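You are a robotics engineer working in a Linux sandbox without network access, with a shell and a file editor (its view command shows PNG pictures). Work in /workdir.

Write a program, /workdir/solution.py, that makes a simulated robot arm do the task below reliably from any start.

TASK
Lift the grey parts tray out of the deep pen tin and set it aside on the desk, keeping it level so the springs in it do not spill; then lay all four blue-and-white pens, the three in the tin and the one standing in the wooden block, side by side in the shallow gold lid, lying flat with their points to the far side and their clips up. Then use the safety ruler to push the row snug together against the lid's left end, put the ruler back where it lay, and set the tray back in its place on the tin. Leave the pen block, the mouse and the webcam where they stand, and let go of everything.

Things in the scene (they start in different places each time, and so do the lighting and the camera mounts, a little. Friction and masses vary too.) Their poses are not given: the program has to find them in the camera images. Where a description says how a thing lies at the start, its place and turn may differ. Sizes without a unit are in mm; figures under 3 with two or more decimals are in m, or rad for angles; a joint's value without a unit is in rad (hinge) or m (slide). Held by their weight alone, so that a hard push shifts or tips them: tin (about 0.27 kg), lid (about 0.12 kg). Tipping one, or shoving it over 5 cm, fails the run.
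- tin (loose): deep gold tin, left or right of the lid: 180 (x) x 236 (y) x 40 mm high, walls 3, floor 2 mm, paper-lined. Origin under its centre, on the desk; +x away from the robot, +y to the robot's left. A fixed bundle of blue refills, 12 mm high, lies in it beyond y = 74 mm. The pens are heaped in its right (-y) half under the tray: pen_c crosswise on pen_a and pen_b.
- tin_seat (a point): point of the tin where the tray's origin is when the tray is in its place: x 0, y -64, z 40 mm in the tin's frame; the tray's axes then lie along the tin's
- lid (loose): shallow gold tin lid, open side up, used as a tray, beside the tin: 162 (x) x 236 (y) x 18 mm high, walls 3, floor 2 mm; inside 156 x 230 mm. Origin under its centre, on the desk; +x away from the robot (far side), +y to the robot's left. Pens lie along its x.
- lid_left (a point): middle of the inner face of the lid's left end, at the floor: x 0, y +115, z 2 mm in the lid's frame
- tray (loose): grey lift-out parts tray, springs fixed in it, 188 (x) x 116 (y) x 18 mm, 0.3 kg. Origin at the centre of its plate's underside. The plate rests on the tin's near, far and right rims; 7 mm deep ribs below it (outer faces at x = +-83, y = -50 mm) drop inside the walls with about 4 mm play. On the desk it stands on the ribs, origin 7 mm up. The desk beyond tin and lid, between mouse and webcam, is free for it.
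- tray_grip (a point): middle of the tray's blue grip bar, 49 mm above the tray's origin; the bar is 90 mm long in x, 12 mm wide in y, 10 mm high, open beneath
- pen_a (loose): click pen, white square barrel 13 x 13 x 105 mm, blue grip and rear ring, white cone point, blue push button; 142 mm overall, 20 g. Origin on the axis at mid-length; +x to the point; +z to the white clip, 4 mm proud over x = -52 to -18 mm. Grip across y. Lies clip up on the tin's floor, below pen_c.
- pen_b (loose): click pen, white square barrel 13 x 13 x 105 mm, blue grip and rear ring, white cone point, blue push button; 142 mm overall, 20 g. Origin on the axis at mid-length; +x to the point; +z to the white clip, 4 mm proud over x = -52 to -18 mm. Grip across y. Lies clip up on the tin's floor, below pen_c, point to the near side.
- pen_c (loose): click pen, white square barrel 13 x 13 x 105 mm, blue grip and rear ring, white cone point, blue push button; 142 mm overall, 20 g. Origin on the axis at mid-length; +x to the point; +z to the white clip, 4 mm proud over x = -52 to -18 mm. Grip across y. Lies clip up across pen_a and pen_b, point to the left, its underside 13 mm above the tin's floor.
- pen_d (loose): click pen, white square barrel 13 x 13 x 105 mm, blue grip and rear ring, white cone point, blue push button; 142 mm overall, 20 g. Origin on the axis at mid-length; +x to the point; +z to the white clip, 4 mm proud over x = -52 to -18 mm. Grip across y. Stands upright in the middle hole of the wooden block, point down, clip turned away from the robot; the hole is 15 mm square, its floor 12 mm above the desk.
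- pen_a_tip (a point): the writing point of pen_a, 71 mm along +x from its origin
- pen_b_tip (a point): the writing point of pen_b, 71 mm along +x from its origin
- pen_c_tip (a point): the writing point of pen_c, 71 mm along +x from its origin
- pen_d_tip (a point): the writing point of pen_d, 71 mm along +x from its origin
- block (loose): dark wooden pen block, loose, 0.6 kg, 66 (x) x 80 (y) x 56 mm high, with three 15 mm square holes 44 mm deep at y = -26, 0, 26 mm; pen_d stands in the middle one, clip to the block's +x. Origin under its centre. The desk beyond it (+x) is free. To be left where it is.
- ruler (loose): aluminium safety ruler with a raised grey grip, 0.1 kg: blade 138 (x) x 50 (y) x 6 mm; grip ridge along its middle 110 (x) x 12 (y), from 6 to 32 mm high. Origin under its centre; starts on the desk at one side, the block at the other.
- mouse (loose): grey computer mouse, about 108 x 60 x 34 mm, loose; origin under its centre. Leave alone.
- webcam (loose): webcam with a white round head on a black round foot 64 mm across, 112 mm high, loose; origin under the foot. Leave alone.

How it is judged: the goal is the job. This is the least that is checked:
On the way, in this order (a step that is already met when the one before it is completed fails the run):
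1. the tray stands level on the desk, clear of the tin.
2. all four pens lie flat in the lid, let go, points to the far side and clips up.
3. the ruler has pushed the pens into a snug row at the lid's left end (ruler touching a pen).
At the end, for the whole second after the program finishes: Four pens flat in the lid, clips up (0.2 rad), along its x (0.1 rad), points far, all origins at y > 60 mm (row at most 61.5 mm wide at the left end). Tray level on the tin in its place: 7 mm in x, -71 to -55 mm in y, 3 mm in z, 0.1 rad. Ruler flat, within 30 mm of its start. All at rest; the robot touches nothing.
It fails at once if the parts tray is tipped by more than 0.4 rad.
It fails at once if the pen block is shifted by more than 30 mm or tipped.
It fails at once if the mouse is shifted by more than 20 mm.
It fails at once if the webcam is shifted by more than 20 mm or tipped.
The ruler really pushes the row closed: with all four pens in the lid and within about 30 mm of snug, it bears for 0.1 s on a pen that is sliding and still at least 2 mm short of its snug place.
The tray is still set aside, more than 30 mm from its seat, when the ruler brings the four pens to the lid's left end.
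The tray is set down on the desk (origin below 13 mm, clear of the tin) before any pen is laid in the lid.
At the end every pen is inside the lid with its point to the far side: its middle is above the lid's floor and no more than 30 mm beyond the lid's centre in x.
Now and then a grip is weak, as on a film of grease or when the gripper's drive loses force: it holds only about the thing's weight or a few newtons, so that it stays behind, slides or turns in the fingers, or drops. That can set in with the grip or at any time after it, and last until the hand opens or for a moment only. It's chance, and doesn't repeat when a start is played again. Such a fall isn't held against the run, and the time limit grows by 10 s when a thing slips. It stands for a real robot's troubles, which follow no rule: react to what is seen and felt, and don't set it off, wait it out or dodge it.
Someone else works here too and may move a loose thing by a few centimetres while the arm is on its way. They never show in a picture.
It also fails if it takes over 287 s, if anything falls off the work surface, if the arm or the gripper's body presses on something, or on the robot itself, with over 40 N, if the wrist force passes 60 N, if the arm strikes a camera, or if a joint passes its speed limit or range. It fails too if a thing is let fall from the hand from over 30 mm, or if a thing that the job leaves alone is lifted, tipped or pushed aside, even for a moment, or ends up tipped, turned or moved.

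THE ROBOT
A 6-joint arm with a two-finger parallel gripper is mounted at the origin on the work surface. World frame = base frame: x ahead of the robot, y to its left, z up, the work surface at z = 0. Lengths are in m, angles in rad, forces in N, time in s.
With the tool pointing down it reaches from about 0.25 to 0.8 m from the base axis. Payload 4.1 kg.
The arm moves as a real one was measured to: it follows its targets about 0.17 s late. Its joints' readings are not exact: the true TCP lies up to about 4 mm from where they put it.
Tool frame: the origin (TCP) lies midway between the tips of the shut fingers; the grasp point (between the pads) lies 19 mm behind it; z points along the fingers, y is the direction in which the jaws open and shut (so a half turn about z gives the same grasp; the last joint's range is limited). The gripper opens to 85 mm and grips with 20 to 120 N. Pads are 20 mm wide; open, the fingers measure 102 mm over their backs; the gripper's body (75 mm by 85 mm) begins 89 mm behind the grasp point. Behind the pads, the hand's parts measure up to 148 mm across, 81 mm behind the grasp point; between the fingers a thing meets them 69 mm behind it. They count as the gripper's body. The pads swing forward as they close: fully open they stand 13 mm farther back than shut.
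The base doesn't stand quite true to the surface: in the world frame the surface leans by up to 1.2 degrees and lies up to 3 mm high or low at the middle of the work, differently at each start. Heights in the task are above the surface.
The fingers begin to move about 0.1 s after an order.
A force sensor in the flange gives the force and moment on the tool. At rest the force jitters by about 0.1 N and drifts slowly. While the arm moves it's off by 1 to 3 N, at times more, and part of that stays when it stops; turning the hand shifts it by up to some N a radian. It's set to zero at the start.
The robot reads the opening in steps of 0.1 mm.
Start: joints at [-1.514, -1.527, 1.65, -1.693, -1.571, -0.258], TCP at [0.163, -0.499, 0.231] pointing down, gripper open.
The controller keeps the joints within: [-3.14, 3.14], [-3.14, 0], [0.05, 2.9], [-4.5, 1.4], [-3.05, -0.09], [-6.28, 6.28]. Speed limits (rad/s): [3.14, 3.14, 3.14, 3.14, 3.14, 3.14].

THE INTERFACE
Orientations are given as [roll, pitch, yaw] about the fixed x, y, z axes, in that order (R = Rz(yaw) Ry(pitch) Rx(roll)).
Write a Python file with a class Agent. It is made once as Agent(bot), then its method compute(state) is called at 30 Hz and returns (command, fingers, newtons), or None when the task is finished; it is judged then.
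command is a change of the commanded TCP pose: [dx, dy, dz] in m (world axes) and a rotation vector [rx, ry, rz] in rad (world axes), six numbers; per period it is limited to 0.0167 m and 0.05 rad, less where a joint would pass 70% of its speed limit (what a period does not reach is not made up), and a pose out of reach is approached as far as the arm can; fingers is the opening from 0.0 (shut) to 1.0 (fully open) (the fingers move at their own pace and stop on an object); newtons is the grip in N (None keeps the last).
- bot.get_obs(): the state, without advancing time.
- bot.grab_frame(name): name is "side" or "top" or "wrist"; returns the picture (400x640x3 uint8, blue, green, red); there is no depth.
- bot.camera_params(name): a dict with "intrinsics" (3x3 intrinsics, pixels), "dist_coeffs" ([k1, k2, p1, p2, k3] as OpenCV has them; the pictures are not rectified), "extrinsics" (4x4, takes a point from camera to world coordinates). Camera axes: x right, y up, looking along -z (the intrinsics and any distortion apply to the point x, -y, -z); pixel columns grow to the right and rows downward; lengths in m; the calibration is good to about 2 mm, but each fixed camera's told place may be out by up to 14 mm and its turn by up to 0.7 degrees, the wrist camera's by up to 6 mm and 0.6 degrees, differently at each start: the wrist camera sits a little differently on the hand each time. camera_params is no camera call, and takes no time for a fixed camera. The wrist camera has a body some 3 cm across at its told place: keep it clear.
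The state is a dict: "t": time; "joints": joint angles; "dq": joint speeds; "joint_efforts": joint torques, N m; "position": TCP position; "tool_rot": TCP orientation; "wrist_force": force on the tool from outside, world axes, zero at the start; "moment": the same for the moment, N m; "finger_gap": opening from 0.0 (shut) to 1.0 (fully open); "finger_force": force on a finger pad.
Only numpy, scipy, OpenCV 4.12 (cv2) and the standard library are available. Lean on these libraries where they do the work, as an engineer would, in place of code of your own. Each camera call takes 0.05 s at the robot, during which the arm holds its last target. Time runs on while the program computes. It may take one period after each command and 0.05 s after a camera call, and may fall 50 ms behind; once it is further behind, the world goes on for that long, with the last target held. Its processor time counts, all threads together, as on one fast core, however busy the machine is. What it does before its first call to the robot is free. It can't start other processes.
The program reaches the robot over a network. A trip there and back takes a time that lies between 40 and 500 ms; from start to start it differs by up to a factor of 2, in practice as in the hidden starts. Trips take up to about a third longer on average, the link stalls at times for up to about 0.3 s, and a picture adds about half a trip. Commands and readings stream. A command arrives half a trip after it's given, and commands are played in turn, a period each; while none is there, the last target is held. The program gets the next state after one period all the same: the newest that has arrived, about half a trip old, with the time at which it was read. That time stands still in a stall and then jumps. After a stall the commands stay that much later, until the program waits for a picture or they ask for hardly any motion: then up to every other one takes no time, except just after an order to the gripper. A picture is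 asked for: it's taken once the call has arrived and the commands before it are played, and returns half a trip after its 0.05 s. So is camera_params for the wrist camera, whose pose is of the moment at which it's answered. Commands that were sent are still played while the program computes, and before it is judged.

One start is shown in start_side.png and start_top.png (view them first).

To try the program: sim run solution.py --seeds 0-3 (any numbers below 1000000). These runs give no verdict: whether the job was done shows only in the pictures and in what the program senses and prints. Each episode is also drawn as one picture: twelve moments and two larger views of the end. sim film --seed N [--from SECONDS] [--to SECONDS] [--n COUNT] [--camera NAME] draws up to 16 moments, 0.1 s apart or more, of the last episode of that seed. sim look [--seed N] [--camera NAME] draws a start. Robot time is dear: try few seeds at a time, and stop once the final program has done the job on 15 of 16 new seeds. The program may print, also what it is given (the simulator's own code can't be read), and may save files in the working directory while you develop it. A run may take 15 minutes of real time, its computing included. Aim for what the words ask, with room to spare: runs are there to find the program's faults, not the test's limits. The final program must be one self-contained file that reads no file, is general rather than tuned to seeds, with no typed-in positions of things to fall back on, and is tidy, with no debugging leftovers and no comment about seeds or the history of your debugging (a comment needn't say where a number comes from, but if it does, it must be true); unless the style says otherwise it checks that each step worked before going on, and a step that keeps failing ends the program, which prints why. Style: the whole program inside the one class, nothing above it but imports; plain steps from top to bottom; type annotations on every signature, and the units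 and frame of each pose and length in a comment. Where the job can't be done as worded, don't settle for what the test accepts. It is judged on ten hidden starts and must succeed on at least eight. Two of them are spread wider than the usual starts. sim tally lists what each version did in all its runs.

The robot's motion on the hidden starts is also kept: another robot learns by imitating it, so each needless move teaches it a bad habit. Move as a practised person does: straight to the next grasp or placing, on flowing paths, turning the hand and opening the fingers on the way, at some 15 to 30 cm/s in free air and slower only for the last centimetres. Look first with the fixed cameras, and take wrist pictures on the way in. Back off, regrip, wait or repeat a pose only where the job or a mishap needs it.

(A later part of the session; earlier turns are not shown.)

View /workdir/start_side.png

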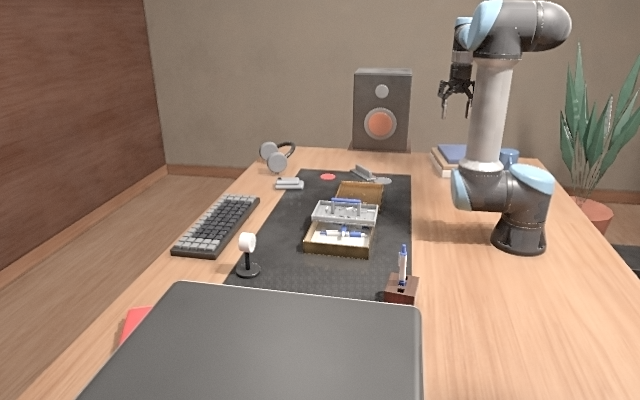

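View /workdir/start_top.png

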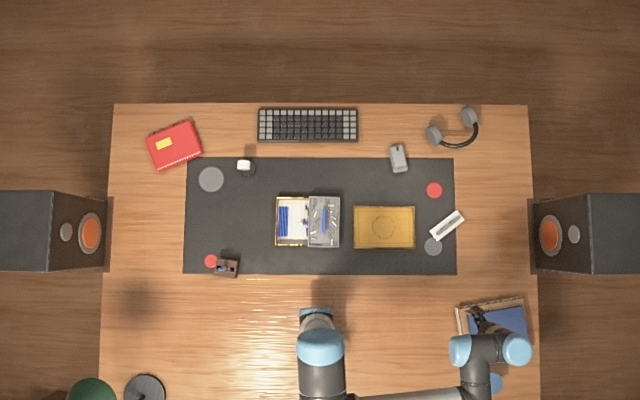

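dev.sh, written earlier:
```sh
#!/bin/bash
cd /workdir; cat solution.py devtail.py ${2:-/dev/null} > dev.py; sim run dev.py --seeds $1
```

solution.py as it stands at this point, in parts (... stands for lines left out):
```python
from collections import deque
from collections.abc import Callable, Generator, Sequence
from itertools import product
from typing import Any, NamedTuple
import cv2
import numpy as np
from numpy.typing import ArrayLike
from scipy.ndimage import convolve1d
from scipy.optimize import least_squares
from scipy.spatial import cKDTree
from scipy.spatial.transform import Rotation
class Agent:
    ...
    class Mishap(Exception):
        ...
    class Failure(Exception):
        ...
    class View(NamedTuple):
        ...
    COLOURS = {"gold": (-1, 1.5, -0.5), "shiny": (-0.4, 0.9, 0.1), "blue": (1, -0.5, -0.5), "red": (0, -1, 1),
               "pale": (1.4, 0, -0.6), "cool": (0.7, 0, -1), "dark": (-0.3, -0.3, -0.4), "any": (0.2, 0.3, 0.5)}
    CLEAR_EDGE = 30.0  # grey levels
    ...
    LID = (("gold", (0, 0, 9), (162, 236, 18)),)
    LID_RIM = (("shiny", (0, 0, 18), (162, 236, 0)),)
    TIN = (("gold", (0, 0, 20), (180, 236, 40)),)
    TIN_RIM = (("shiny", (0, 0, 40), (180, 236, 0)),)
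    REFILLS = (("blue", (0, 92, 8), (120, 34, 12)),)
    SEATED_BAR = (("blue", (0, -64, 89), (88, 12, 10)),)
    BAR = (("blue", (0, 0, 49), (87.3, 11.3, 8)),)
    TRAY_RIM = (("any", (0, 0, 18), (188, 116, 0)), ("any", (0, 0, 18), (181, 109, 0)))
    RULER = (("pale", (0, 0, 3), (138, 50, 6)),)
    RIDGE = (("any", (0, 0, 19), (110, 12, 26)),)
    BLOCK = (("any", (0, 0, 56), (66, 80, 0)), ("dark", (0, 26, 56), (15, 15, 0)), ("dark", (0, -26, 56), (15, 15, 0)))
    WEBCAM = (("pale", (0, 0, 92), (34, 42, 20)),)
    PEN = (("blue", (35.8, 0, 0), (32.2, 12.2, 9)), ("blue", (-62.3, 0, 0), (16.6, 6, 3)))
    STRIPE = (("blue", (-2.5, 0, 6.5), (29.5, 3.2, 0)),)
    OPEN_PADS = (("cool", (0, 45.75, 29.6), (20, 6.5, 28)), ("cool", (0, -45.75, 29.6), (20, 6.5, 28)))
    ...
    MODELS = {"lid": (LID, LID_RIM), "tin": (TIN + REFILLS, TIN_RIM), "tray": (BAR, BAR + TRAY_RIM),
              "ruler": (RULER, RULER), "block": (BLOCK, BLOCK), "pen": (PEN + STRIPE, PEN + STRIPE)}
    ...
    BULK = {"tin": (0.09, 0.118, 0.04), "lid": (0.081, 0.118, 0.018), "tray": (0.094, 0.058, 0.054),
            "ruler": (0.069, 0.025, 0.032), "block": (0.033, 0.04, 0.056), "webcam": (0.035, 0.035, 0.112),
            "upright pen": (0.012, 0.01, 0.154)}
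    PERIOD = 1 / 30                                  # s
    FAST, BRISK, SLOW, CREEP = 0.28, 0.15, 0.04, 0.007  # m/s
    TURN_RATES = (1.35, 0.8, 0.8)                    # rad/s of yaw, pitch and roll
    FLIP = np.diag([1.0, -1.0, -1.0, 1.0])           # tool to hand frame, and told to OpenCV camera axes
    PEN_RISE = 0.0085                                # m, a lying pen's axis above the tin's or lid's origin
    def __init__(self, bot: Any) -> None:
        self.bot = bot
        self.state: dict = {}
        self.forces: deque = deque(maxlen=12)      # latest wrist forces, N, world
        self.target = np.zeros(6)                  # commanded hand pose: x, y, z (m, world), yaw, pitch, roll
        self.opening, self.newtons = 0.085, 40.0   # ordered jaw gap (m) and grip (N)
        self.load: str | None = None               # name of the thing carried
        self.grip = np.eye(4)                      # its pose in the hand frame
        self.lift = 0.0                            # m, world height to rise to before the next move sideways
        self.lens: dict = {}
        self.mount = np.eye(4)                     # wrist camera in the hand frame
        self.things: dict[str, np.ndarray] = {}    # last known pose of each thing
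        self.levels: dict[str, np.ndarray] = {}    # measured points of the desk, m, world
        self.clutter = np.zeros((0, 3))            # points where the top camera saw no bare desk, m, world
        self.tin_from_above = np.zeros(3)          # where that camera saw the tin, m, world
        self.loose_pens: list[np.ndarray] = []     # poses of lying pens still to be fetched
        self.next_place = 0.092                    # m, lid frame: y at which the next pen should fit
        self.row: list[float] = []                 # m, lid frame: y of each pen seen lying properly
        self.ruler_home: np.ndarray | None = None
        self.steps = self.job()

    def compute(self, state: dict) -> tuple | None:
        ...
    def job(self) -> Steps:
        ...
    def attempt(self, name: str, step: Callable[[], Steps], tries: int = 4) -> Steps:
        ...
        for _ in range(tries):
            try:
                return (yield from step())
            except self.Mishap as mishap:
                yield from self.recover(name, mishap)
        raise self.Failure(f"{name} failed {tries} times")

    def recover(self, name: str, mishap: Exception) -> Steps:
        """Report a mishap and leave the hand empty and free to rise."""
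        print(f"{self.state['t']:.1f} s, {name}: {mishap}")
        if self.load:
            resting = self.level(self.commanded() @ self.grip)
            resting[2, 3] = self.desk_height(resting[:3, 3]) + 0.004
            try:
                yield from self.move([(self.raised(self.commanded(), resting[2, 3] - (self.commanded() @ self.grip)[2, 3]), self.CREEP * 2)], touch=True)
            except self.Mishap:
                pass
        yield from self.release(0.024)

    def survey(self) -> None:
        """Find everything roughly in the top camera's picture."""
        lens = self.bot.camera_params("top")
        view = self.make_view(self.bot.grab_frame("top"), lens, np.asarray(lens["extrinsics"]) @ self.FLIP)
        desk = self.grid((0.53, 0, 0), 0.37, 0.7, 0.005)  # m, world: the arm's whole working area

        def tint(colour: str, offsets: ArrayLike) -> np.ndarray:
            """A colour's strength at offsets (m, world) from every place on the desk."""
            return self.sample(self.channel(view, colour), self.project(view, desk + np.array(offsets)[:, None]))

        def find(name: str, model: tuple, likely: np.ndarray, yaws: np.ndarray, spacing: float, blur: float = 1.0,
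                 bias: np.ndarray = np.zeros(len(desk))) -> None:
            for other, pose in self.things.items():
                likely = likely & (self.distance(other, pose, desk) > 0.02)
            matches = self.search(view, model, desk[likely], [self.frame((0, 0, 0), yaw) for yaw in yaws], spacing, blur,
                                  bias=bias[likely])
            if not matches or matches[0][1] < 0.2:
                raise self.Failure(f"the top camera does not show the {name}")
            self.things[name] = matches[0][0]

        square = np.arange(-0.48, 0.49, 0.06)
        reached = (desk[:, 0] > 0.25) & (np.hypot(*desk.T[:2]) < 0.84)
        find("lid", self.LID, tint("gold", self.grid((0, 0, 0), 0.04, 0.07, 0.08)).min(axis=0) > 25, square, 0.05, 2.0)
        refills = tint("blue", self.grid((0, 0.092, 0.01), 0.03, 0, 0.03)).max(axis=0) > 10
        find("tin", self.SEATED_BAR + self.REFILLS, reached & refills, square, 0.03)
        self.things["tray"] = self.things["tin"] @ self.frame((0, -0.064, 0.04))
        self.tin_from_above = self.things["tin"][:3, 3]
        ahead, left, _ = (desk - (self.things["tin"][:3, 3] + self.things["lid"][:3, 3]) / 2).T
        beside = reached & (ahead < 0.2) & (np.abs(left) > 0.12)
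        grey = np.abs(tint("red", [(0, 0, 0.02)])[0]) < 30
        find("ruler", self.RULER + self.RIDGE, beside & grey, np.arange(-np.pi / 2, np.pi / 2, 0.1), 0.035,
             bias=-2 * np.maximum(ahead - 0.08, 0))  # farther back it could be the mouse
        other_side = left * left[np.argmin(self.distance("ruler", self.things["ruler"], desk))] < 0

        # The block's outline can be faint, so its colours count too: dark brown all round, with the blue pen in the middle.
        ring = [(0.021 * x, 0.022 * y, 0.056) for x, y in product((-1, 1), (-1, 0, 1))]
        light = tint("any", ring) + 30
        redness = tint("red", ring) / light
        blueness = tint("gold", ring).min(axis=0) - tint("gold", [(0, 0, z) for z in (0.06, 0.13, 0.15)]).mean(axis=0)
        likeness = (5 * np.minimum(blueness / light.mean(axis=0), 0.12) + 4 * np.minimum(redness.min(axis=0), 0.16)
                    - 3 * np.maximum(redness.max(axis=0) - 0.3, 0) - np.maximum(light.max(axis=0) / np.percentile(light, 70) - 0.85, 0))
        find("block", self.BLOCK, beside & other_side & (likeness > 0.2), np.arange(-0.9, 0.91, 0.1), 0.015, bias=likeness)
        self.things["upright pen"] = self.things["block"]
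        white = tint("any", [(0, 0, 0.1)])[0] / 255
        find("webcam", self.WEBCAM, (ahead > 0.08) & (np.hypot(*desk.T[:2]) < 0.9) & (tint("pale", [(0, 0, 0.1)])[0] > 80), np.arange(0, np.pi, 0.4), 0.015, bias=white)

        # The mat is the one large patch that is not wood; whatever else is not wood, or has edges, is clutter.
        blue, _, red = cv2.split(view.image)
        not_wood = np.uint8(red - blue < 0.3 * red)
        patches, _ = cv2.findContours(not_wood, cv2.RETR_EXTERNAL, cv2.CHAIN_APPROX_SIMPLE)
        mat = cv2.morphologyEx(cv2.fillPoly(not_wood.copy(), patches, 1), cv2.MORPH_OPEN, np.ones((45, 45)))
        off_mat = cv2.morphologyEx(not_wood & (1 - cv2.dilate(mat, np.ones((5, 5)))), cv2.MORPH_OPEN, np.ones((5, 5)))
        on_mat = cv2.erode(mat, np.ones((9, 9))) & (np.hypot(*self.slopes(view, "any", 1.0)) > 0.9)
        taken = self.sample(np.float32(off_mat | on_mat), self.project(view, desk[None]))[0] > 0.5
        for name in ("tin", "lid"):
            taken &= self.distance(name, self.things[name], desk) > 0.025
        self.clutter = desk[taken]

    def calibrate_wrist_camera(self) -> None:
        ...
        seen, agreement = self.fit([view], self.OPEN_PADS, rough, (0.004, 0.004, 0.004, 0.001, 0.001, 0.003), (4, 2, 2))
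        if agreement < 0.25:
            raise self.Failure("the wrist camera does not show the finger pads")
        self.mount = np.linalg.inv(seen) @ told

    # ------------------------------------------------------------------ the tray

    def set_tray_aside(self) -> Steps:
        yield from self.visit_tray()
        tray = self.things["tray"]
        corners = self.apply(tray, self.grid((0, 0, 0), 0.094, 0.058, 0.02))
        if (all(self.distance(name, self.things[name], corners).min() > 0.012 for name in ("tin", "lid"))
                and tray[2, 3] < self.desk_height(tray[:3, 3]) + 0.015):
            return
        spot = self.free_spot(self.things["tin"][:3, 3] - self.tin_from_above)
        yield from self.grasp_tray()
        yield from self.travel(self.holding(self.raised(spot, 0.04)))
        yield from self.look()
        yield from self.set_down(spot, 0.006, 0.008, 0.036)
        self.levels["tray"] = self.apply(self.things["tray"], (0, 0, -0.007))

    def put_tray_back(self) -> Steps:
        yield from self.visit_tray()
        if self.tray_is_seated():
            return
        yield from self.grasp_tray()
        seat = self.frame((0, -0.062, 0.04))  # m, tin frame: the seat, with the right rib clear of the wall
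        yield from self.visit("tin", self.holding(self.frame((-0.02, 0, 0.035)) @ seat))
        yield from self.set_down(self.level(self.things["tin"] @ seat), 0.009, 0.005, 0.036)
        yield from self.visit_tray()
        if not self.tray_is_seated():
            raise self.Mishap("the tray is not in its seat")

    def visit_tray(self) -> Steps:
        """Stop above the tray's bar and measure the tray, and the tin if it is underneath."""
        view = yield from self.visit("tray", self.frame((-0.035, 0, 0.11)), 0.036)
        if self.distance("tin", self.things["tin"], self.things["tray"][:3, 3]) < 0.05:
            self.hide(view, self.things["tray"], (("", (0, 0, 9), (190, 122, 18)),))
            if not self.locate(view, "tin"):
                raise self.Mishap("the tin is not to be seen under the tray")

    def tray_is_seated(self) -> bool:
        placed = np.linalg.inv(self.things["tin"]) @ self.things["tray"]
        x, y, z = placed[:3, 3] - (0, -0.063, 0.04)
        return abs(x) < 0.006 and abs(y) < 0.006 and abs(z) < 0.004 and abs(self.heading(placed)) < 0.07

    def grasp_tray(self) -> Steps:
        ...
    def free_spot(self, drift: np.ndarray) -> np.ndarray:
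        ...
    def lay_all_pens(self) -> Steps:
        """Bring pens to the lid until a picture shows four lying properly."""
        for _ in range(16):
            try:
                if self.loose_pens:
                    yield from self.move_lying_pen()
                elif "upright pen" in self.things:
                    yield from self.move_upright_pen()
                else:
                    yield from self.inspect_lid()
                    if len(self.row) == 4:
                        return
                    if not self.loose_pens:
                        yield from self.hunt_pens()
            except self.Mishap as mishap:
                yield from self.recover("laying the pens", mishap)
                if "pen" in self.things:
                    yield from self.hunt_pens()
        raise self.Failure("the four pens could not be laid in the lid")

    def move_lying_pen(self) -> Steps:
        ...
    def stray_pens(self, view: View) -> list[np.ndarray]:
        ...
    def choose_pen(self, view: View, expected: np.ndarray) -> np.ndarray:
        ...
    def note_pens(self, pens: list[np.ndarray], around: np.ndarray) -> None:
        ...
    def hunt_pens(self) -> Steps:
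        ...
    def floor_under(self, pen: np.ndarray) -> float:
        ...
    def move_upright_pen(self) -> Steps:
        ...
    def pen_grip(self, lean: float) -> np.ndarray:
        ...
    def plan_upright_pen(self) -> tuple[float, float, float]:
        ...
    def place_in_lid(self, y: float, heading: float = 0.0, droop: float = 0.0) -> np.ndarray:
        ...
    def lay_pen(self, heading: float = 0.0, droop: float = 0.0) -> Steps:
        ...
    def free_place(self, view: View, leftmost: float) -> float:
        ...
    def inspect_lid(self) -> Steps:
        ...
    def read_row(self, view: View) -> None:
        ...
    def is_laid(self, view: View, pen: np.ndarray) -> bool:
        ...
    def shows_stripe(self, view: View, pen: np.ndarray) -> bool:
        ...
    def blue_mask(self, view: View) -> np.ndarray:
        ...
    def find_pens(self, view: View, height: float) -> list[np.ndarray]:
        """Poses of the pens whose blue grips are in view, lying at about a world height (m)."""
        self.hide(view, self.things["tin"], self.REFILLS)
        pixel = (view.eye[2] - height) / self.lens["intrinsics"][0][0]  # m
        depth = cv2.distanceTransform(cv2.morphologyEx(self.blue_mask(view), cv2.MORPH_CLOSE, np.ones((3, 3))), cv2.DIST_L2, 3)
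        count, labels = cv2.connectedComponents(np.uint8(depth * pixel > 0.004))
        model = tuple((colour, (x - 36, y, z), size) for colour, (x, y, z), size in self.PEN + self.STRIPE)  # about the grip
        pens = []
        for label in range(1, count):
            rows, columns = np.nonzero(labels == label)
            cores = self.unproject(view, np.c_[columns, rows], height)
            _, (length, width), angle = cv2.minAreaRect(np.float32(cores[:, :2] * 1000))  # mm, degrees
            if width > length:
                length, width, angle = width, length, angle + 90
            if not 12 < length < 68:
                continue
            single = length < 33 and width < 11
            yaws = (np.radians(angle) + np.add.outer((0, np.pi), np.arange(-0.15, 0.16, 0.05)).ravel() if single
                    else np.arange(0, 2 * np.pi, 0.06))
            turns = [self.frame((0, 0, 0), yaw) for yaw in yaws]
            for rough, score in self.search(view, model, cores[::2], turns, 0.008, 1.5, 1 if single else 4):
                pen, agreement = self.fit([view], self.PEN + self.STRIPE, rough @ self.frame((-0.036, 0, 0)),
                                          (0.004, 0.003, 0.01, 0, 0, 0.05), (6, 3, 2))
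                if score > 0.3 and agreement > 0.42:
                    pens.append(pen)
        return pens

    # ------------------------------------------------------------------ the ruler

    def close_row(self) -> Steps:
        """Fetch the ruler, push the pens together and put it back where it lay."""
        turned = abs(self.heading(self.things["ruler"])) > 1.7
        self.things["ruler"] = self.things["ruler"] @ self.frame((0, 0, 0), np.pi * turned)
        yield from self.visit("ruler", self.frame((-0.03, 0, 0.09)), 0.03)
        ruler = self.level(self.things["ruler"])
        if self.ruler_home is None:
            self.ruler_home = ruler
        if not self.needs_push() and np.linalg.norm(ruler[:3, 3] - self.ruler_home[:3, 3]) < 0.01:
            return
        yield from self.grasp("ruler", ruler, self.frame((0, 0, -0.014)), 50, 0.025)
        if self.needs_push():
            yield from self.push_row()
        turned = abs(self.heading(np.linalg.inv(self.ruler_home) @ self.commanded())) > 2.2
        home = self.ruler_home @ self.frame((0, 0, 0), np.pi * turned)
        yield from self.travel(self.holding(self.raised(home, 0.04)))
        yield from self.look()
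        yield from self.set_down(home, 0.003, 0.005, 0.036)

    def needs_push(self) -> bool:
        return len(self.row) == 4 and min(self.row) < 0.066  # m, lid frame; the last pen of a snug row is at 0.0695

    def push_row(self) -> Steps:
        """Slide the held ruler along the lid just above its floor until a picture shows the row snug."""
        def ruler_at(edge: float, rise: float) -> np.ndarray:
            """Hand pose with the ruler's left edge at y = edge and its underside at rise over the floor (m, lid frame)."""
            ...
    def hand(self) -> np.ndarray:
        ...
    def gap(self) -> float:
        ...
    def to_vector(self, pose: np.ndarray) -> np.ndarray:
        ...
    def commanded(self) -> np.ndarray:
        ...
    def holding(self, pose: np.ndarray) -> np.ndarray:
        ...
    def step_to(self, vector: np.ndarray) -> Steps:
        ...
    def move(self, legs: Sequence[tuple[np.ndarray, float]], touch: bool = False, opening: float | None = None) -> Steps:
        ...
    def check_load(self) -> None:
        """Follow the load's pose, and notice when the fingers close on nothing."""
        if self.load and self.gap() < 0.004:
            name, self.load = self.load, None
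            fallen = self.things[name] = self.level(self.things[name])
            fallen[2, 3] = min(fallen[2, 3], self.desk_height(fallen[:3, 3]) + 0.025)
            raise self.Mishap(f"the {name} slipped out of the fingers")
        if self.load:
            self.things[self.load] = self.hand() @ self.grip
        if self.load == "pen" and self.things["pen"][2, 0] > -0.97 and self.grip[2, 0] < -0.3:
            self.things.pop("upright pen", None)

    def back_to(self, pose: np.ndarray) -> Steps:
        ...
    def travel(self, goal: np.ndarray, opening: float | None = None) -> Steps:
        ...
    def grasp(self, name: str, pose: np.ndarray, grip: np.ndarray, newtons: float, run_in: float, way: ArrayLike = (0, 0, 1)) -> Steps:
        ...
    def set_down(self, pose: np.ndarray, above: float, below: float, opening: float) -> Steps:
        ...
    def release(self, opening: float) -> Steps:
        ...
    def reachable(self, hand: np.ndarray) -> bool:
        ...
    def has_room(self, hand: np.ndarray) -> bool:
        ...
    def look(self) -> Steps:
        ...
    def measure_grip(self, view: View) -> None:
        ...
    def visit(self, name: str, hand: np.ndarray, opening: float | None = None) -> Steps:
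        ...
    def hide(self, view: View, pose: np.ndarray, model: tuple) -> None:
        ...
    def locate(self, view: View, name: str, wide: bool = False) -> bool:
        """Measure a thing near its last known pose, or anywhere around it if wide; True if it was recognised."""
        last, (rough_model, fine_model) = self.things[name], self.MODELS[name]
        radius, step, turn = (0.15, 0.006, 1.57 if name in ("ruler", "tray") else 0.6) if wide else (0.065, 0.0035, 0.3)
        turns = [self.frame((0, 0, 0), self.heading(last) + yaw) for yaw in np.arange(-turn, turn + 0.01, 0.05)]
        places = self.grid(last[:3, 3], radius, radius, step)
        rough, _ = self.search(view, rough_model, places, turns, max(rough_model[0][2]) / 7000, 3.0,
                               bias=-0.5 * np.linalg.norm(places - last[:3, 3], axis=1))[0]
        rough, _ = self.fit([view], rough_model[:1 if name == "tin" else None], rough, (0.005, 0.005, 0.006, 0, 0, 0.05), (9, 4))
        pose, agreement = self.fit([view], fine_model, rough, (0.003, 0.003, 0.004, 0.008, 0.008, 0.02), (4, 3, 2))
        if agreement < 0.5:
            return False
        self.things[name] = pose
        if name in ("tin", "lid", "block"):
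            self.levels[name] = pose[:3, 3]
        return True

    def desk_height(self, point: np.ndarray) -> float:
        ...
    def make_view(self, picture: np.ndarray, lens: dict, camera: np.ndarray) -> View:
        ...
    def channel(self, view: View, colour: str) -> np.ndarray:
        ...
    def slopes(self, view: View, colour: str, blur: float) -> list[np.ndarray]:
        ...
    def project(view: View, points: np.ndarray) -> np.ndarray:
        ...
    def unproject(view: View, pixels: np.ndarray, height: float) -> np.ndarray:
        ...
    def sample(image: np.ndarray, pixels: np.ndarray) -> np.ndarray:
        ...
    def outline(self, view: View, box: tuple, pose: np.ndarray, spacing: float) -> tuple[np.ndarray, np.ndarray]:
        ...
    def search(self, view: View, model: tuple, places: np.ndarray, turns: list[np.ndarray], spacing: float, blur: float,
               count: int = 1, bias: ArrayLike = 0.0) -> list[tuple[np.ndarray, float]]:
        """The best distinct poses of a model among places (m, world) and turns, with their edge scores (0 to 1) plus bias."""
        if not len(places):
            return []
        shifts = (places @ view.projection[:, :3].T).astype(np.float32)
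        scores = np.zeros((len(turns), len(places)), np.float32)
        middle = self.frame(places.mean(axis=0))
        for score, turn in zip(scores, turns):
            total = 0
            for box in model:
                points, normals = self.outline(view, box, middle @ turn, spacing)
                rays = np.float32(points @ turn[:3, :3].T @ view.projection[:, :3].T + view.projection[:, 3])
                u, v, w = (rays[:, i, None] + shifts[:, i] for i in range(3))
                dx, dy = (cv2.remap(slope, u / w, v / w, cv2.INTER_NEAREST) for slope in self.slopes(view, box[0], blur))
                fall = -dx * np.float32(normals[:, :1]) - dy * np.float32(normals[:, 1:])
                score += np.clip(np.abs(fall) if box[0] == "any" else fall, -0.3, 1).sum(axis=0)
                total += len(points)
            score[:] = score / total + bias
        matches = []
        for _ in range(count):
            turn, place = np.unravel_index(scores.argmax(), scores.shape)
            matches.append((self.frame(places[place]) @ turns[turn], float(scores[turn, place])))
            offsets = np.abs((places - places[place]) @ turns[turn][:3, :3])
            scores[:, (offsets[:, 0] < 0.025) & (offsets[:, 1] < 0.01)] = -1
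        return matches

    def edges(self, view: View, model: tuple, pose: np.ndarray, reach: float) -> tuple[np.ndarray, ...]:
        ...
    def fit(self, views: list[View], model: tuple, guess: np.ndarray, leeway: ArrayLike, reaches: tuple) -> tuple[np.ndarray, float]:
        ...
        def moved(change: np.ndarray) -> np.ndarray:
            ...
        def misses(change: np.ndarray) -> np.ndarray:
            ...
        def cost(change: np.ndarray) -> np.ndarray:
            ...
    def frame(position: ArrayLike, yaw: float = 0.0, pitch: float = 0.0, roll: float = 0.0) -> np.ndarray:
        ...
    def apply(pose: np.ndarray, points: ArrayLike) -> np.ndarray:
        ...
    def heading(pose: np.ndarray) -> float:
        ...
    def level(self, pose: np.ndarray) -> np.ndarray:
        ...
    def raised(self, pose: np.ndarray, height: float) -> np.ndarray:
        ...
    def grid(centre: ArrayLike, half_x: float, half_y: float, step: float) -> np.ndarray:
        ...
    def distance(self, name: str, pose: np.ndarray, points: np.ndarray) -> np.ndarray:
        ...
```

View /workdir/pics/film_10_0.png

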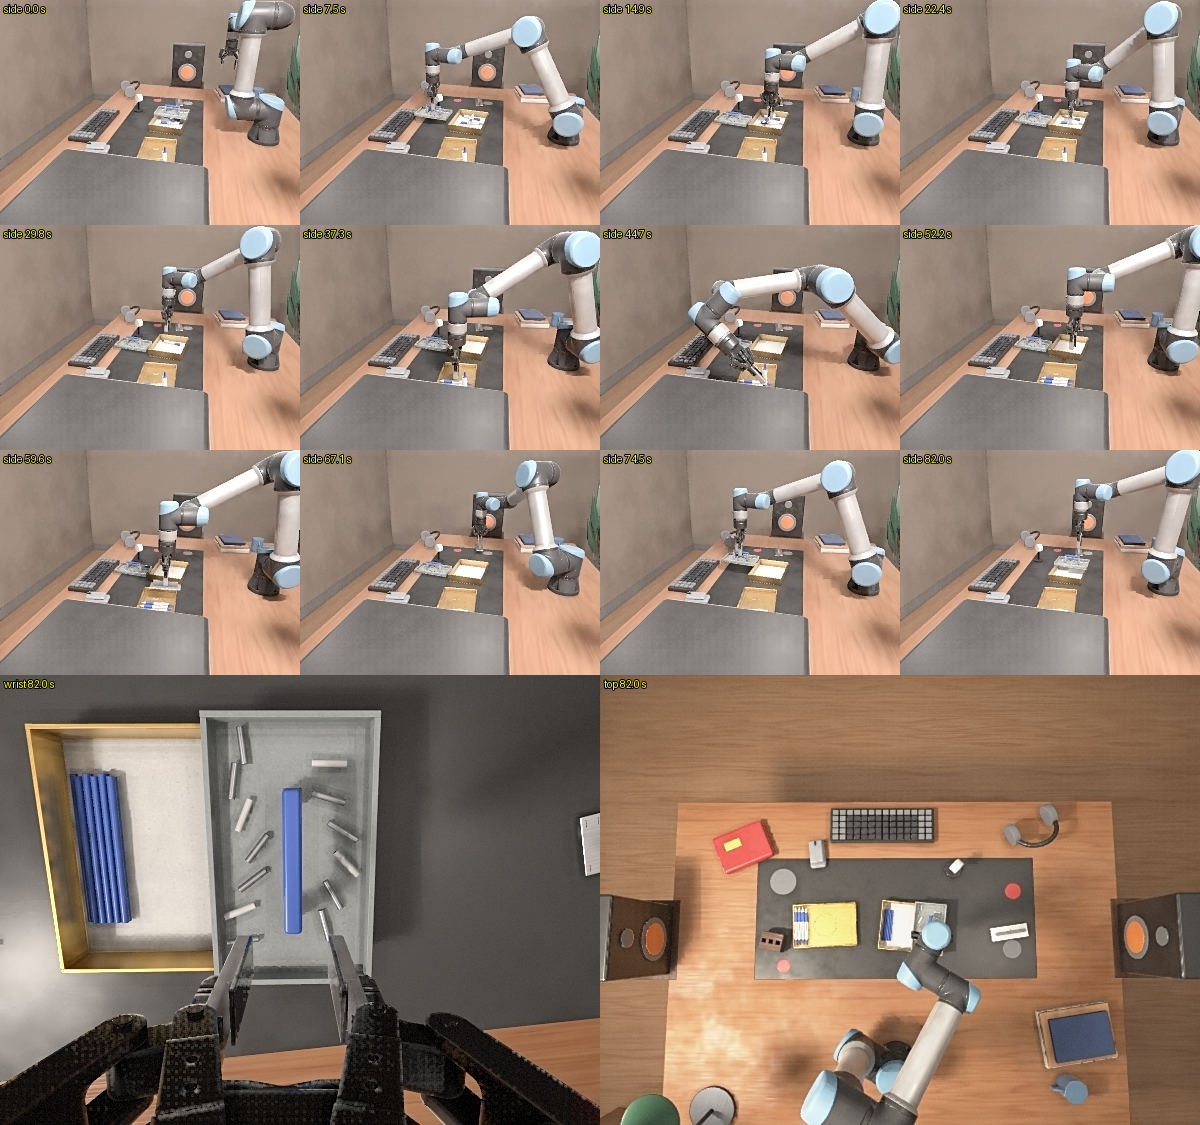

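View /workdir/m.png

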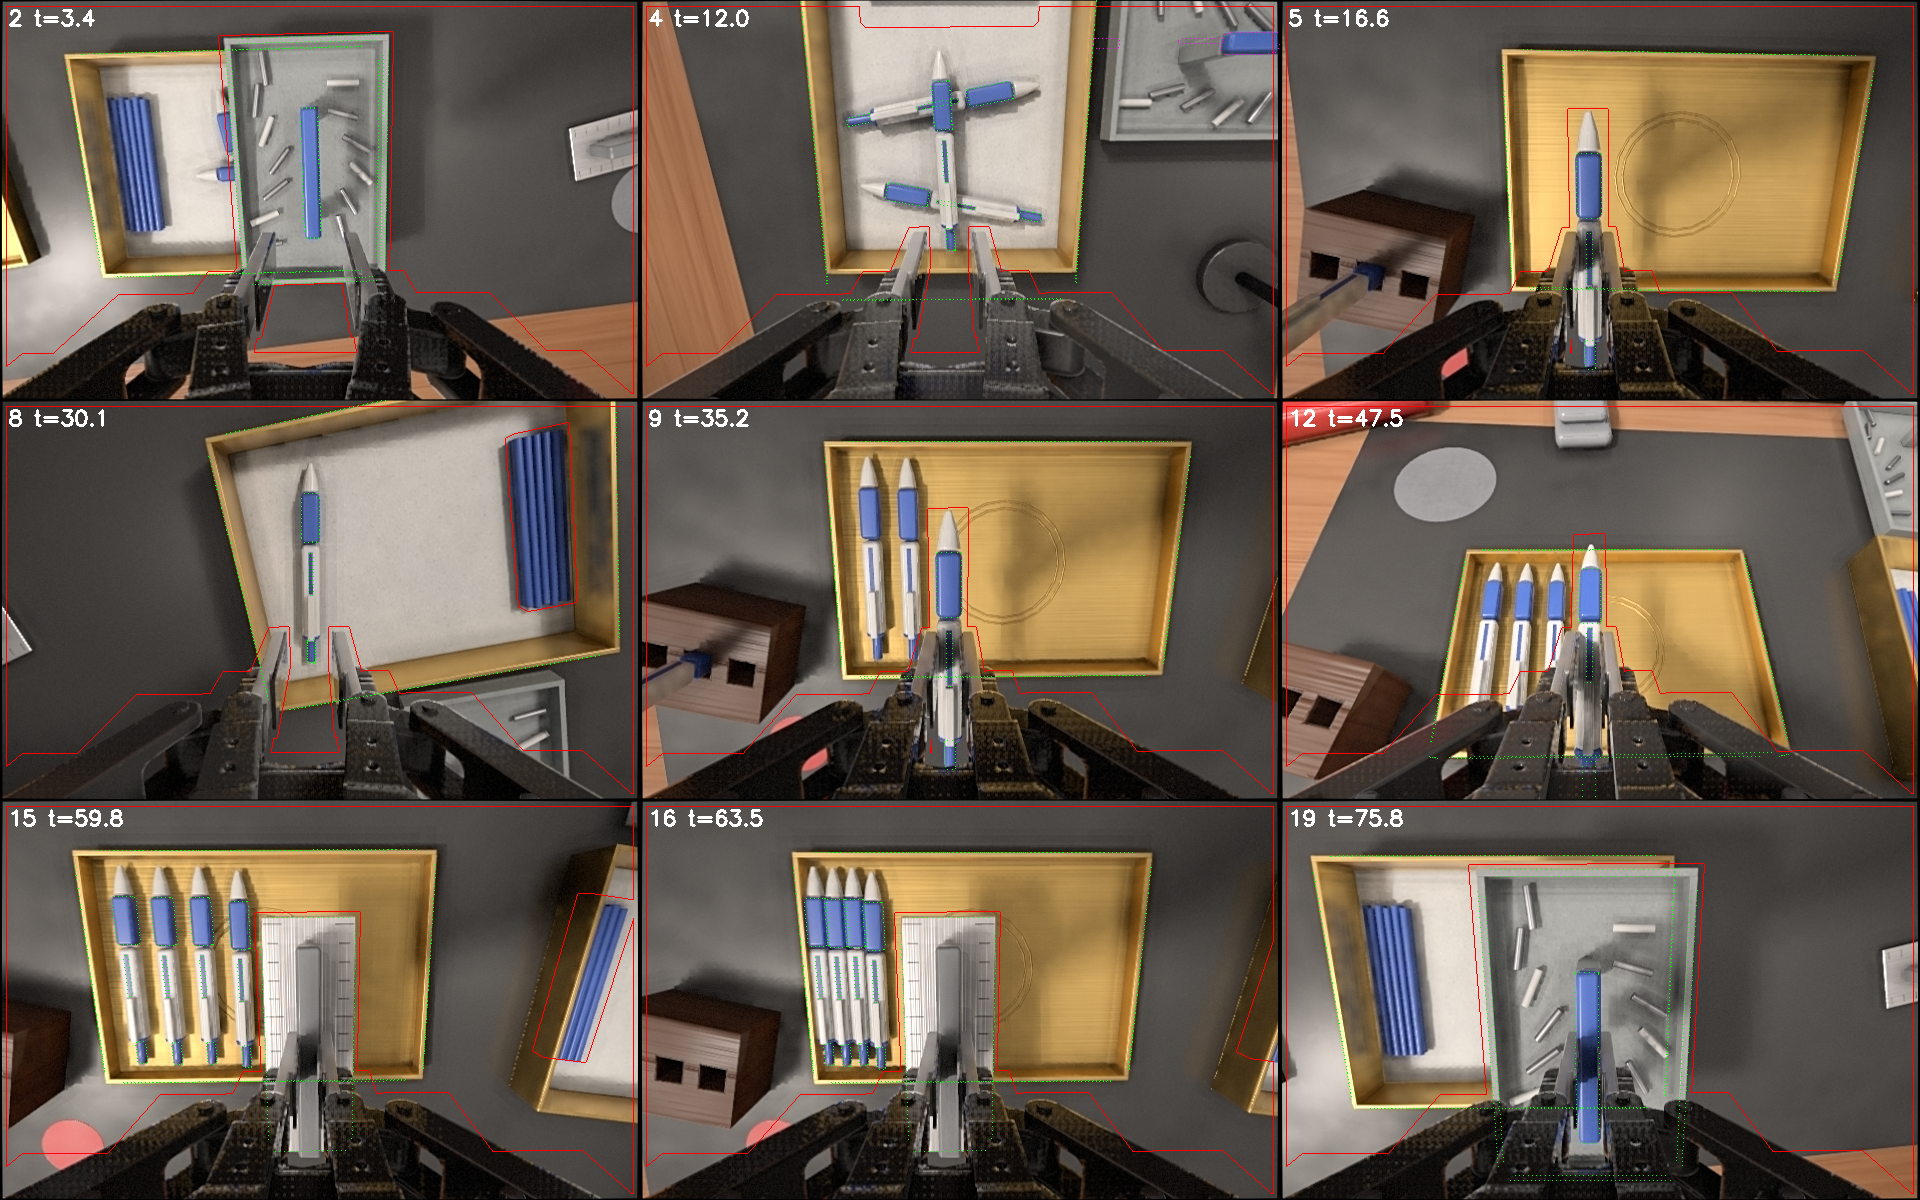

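```bash
cd /workdir; cat > ed.py <<'E'
class Ed:
    def __init__(s,f):s.f=f;s.s=open(f).read()
    def rep(s,a,b):
        assert s.s.count(a)>=1,a
        s.s=s.s.replace(a,b)
    def between(s,a,b,new):
        i=s.s.index(a);j=s.s.index(b,i);s.s=s.s[:i]+new+s.s[j:]
    def save(s):open(s.f,'w').write(s.s)
E
python3 - <<'E'
from ed import Ed
e=Ed('solution.py');rep,between=e.rep,e.between
between('    def recover','    def survey','''    def recover(self, name: str, mishap: Exception) -> Steps:
        """Report a mishap and free the hand to rise; a load that is still held is kept."""
        print(f"{self.state['t']:.1f} s, {name}: {mishap}")
        self.lift = min(self.target[2] + 0.045, 0.12)
        if not self.load:
            yield from self.release(0.024)

''')
between('    def set_tray_aside','    def visit_tray','''    def set_tray_aside(self) -> Steps:
        if not self.load:
            yield from self.visit_tray()
            if self.tray_is_aside():
                return
            self.tray_spot = self.free_spot(self.things["tin"][:3, 3] - self.tin_from_above)
            yield from self.grasp_tray()
        yield from self.travel(self.holding(self.raised(self.tray_spot, 0.04)))
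        yield from self.look()
        yield from self.set_down(self.tray_spot, 0.004, 0.009, 0.036)
        self.levels["tray"] = self.apply(self.things["tray"], (0, 0, -0.007))

    def tray_is_aside(self) -> bool:
        tray = self.things["tray"]
        footprint = self.apply(tray, self.grid((0, 0, 0), 0.094, 0.058, 0.02))
        return (all(self.distance(name, self.things[name], footprint).min() > 0.012 for name in ("tin", "lid"))
                and tray[2, 3] < self.desk_height(tray[:3, 3]) + 0.015)

    def put_tray_back(self) -> Steps:
        if not self.load:
            yield from self.visit_tray()
            if self.tray_is_seated():
                return
            yield from self.grasp_tray()
        seat = self.frame((0, -0.062, 0.04))  # m, tin frame: the seat, with the right rib clear of the wall
        yield from self.visit("tin", self.holding(self.frame((-0.02, 0, 0.035)) @ seat))
        yield from self.set_down(self.level(self.things["tin"] @ seat), 0.006, 0.007, 0.036)
        yield from self.visit_tray()
        if not self.tray_is_seated():
            raise self.Mishap("the tray is not in its seat")

''')
rep('''        self.loose_pens: list''','''        self.tray_spot = np.eye(4)                 # where the tray is set aside
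        self.loose_pens: list''')
rep('''x, y, z = placed[:3, 3] - (0, -0.063, 0.04)''','''x, y, z = placed[:3, 3] - (0, -0.063, 0.039)''')
between('    def close_row','    def needs_push','''    def close_row(self) -> Steps:
        """Fetch the ruler, push the pens together and put it back where it lay."""
        if not self.load:
            turned = abs(self.heading(self.things["ruler"])) > 1.7
            self.things["ruler"] = self.things["ruler"] @ self.frame((0, 0, 0), np.pi * turned)
            yield from self.visit("ruler", self.frame((-0.03, 0, 0.09)), 0.03)
            ruler = self.level(self.things["ruler"])
            if self.ruler_home is None:
                self.ruler_home = ruler
            if not self.needs_push() and np.linalg.norm(ruler[:3, 3] - self.ruler_home[:3, 3]) < 0.01:
                return
            yield from self.grasp("ruler", ruler, self.frame((0, 0, -0.014)), 50, 0.025)
        if self.needs_push():
            yield from self.push_row()
        turned = abs(self.heading(np.linalg.inv(self.ruler_home) @ self.commanded())) > 2.2
        home = self.ruler_home @ self.frame((0, 0, 0), np.pi * turned)
        yield from self.travel(self.holding(self.raised(home, 0.04)))
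        yield from self.look()
        yield from self.set_down(home, 0.002, 0.005, 0.036)

''')
rep('''                if self.loose_pens:
                    yield from self.move_lying_pen()''','''                if self.load:
                    yield from self.lay_pen()
                elif self.loose_pens:
                    yield from self.move_lying_pen()''')
rep('''                if "pen" in self.things:
                    yield''','''                if "pen" in self.things and not self.load:
                    yield''')
rep('''        self.hide(view, self.things["tin"], self.REFILLS)
''','''        self.hide(view, self.things["tin"], self.REFILLS)
        self.hide(view, self.things["tray"], (("", (0, 0, 49), (100, 24, 12)),))
''')
rep('''                if score > 0.3 and agreement > 0.42:''','''                barrel, button = (self.sample(self.blue_mask(view), self.project(view, self.apply(pen, [line]))).mean()
                                  for line in np.linspace([(-0.04, 0, 0), (-0.068, 0, 0)], [(-0.022, 0, 0), (-0.057, 0, 0)], 6, axis=1))
                if agreement > 0.42 and barrel < 0.5 and (button > 0.3 or agreement > 0.6):''')
rep('for rough, score in self.search(view, model, cores','for rough, _ in self.search(view, model, cores')
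rep('''                score += np.clip(np.abs(fall) if box[0] == "any" else fall, -0.3, 1).sum(axis=0)
''','''                score += np.clip(np.abs(fall) if box[0] == "any" else fall, -0.3, 1).sum(axis=0)
                score += 0.4 * (1 - cv2.remap(view.free, u, v, cv2.INTER_NEAREST)).sum(axis=0)  # hidden points are neutral
''')
rep('''                dx, dy = (cv2.remap(slope, u / w, v / w, cv2.INTER_NEAREST)''','''                u, v = u / w, v / w
                dx, dy = (cv2.remap(slope, u, v, cv2.INTER_NEAREST)''')
rep('max(rough_model[0][2]) / 7000','max(rough_model[0][2]) / 12000')
e.save()
E
rm runs/*; ./dev.sh 1-6 | grep -v drawn
```

```text
seed 1: ran (77.12 s, 1.02 s of it while the program computed)
  peaks (forces smoothed over 0.04 s; joint_speed as a share of its limit): {'wrist_N': 32.38, 'joint_speed': 0.55}
  printed:
    tag 32501
    ['  59.5 ROW [108.9  69.9  82.8  95.2] 0', '  67.8 SEAT [-217.5  -62.9    7.7   -0.2    0.     0. ]', '  75.7 SEAT [  0.8 -61.4  38.5   0.1  -0.1  -0. ]'] ['1.4', '0.3', '-1.9']
seed 2: ran (92.58 s, 1.15 s of it while the program computed)
  peaks (forces smoothed over 0.04 s; joint_speed as a share of its limit): {'wrist_N': 19.91, 'joint_speed': 0.53}; upsets: ['lid was moved 19 mm at 14.5 s']
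  printed:
    tag 17778
    32.4 s, laying the pens: the pen slipped out of the fingers
    ['  76.0 ROW [ 70.  108.9  82.5  95.7] 0', '  83.5 SEAT [204.4  -5.3   5.5  -0.5   0.5  -0. ]', '  91.2 SEAT [ -0.1 -62.4  38.1   0.1   0.3  -0.1]'] ['0.7', '0.4', '-1.4']
seed 3: ran (76.38 s, 1.06 s of it while the program computed)
  peaks (forces smoothed over 0.04 s; joint_speed as a share of its limit): {'wrist_N': 48.33, 'joint_speed': 0.57}; upsets: ['lid was moved 25 mm at 2.2 s']
  printed:
    tag 03999
    ['  59.3 ROW [108.8  69.6  96.6  82.3] 0', '  67.2 SEAT [202.6 -62.1   6.1   0.3   0.9   0. ]', '  74.9 SEAT [  0.5 -61.4  38.4   0.1   0.6  -0. ]'] ['3.3', '0.3', '-1.1']
seed 4: ran (78.62 s, 0.94 s of it while the program computed)
  peaks (forces smoothed over 0.04 s; joint_speed as a share of its limit): {'wrist_N': 42.83, 'joint_speed': 0.57}
  printed:
    tag 28771
    ['  61.9 ROW [109.   95.6  82.8  69.9] 0', '  69.0 SEAT [-216.9  -39.7    8.2   -0.2    0.3    0.2]', '  77.2 SEAT [  0.9 -61.6  38.8   0.    0.4   0.1]'] ['0.8', '0.3', '-0.5']
seed 5: ran (72.71 s, 0.97 s of it while the program computed)
  peaks (forces smoothed over 0.04 s; joint_speed as a share of its limit): {'wrist_N': 19.78, 'joint_speed': 0.53}
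  printed:
    tag 21842
    ['  56.8 ROW [108.7  83.   69.3  95.4] 0', '  63.4 SEAT [216.5 -75.5   6.6  -0.5   0.3   0.1]', '  71.3 SEAT [  0.4 -61.9  37.4   0.4   0.1  -0. ]'] ['-2.4', '0.4', '-2.8']
seed 6: ran (82.91 s, 1.16 s of it while the program computed)
  peaks (forces smoothed over 0.04 s; joint_speed as a share of its limit): {'wrist_N': 31.56, 'joint_speed': 0.57}
  printed:
    tag 67928
    23.2 s, laying the pens: the pen slipped out of the fingers
    ['  66.1 ROW [ 69.9 108.9  95.4  83.1] 0', '  73.8 SEAT [-216.7  -77.3    8.    -0.     0.2    0.1]', '  81.5 SEAT [  0.6 -61.9  37.9   0.2   0.3  -0.2]'] ['0.7', '0.4', '-2.1']
6 run
```

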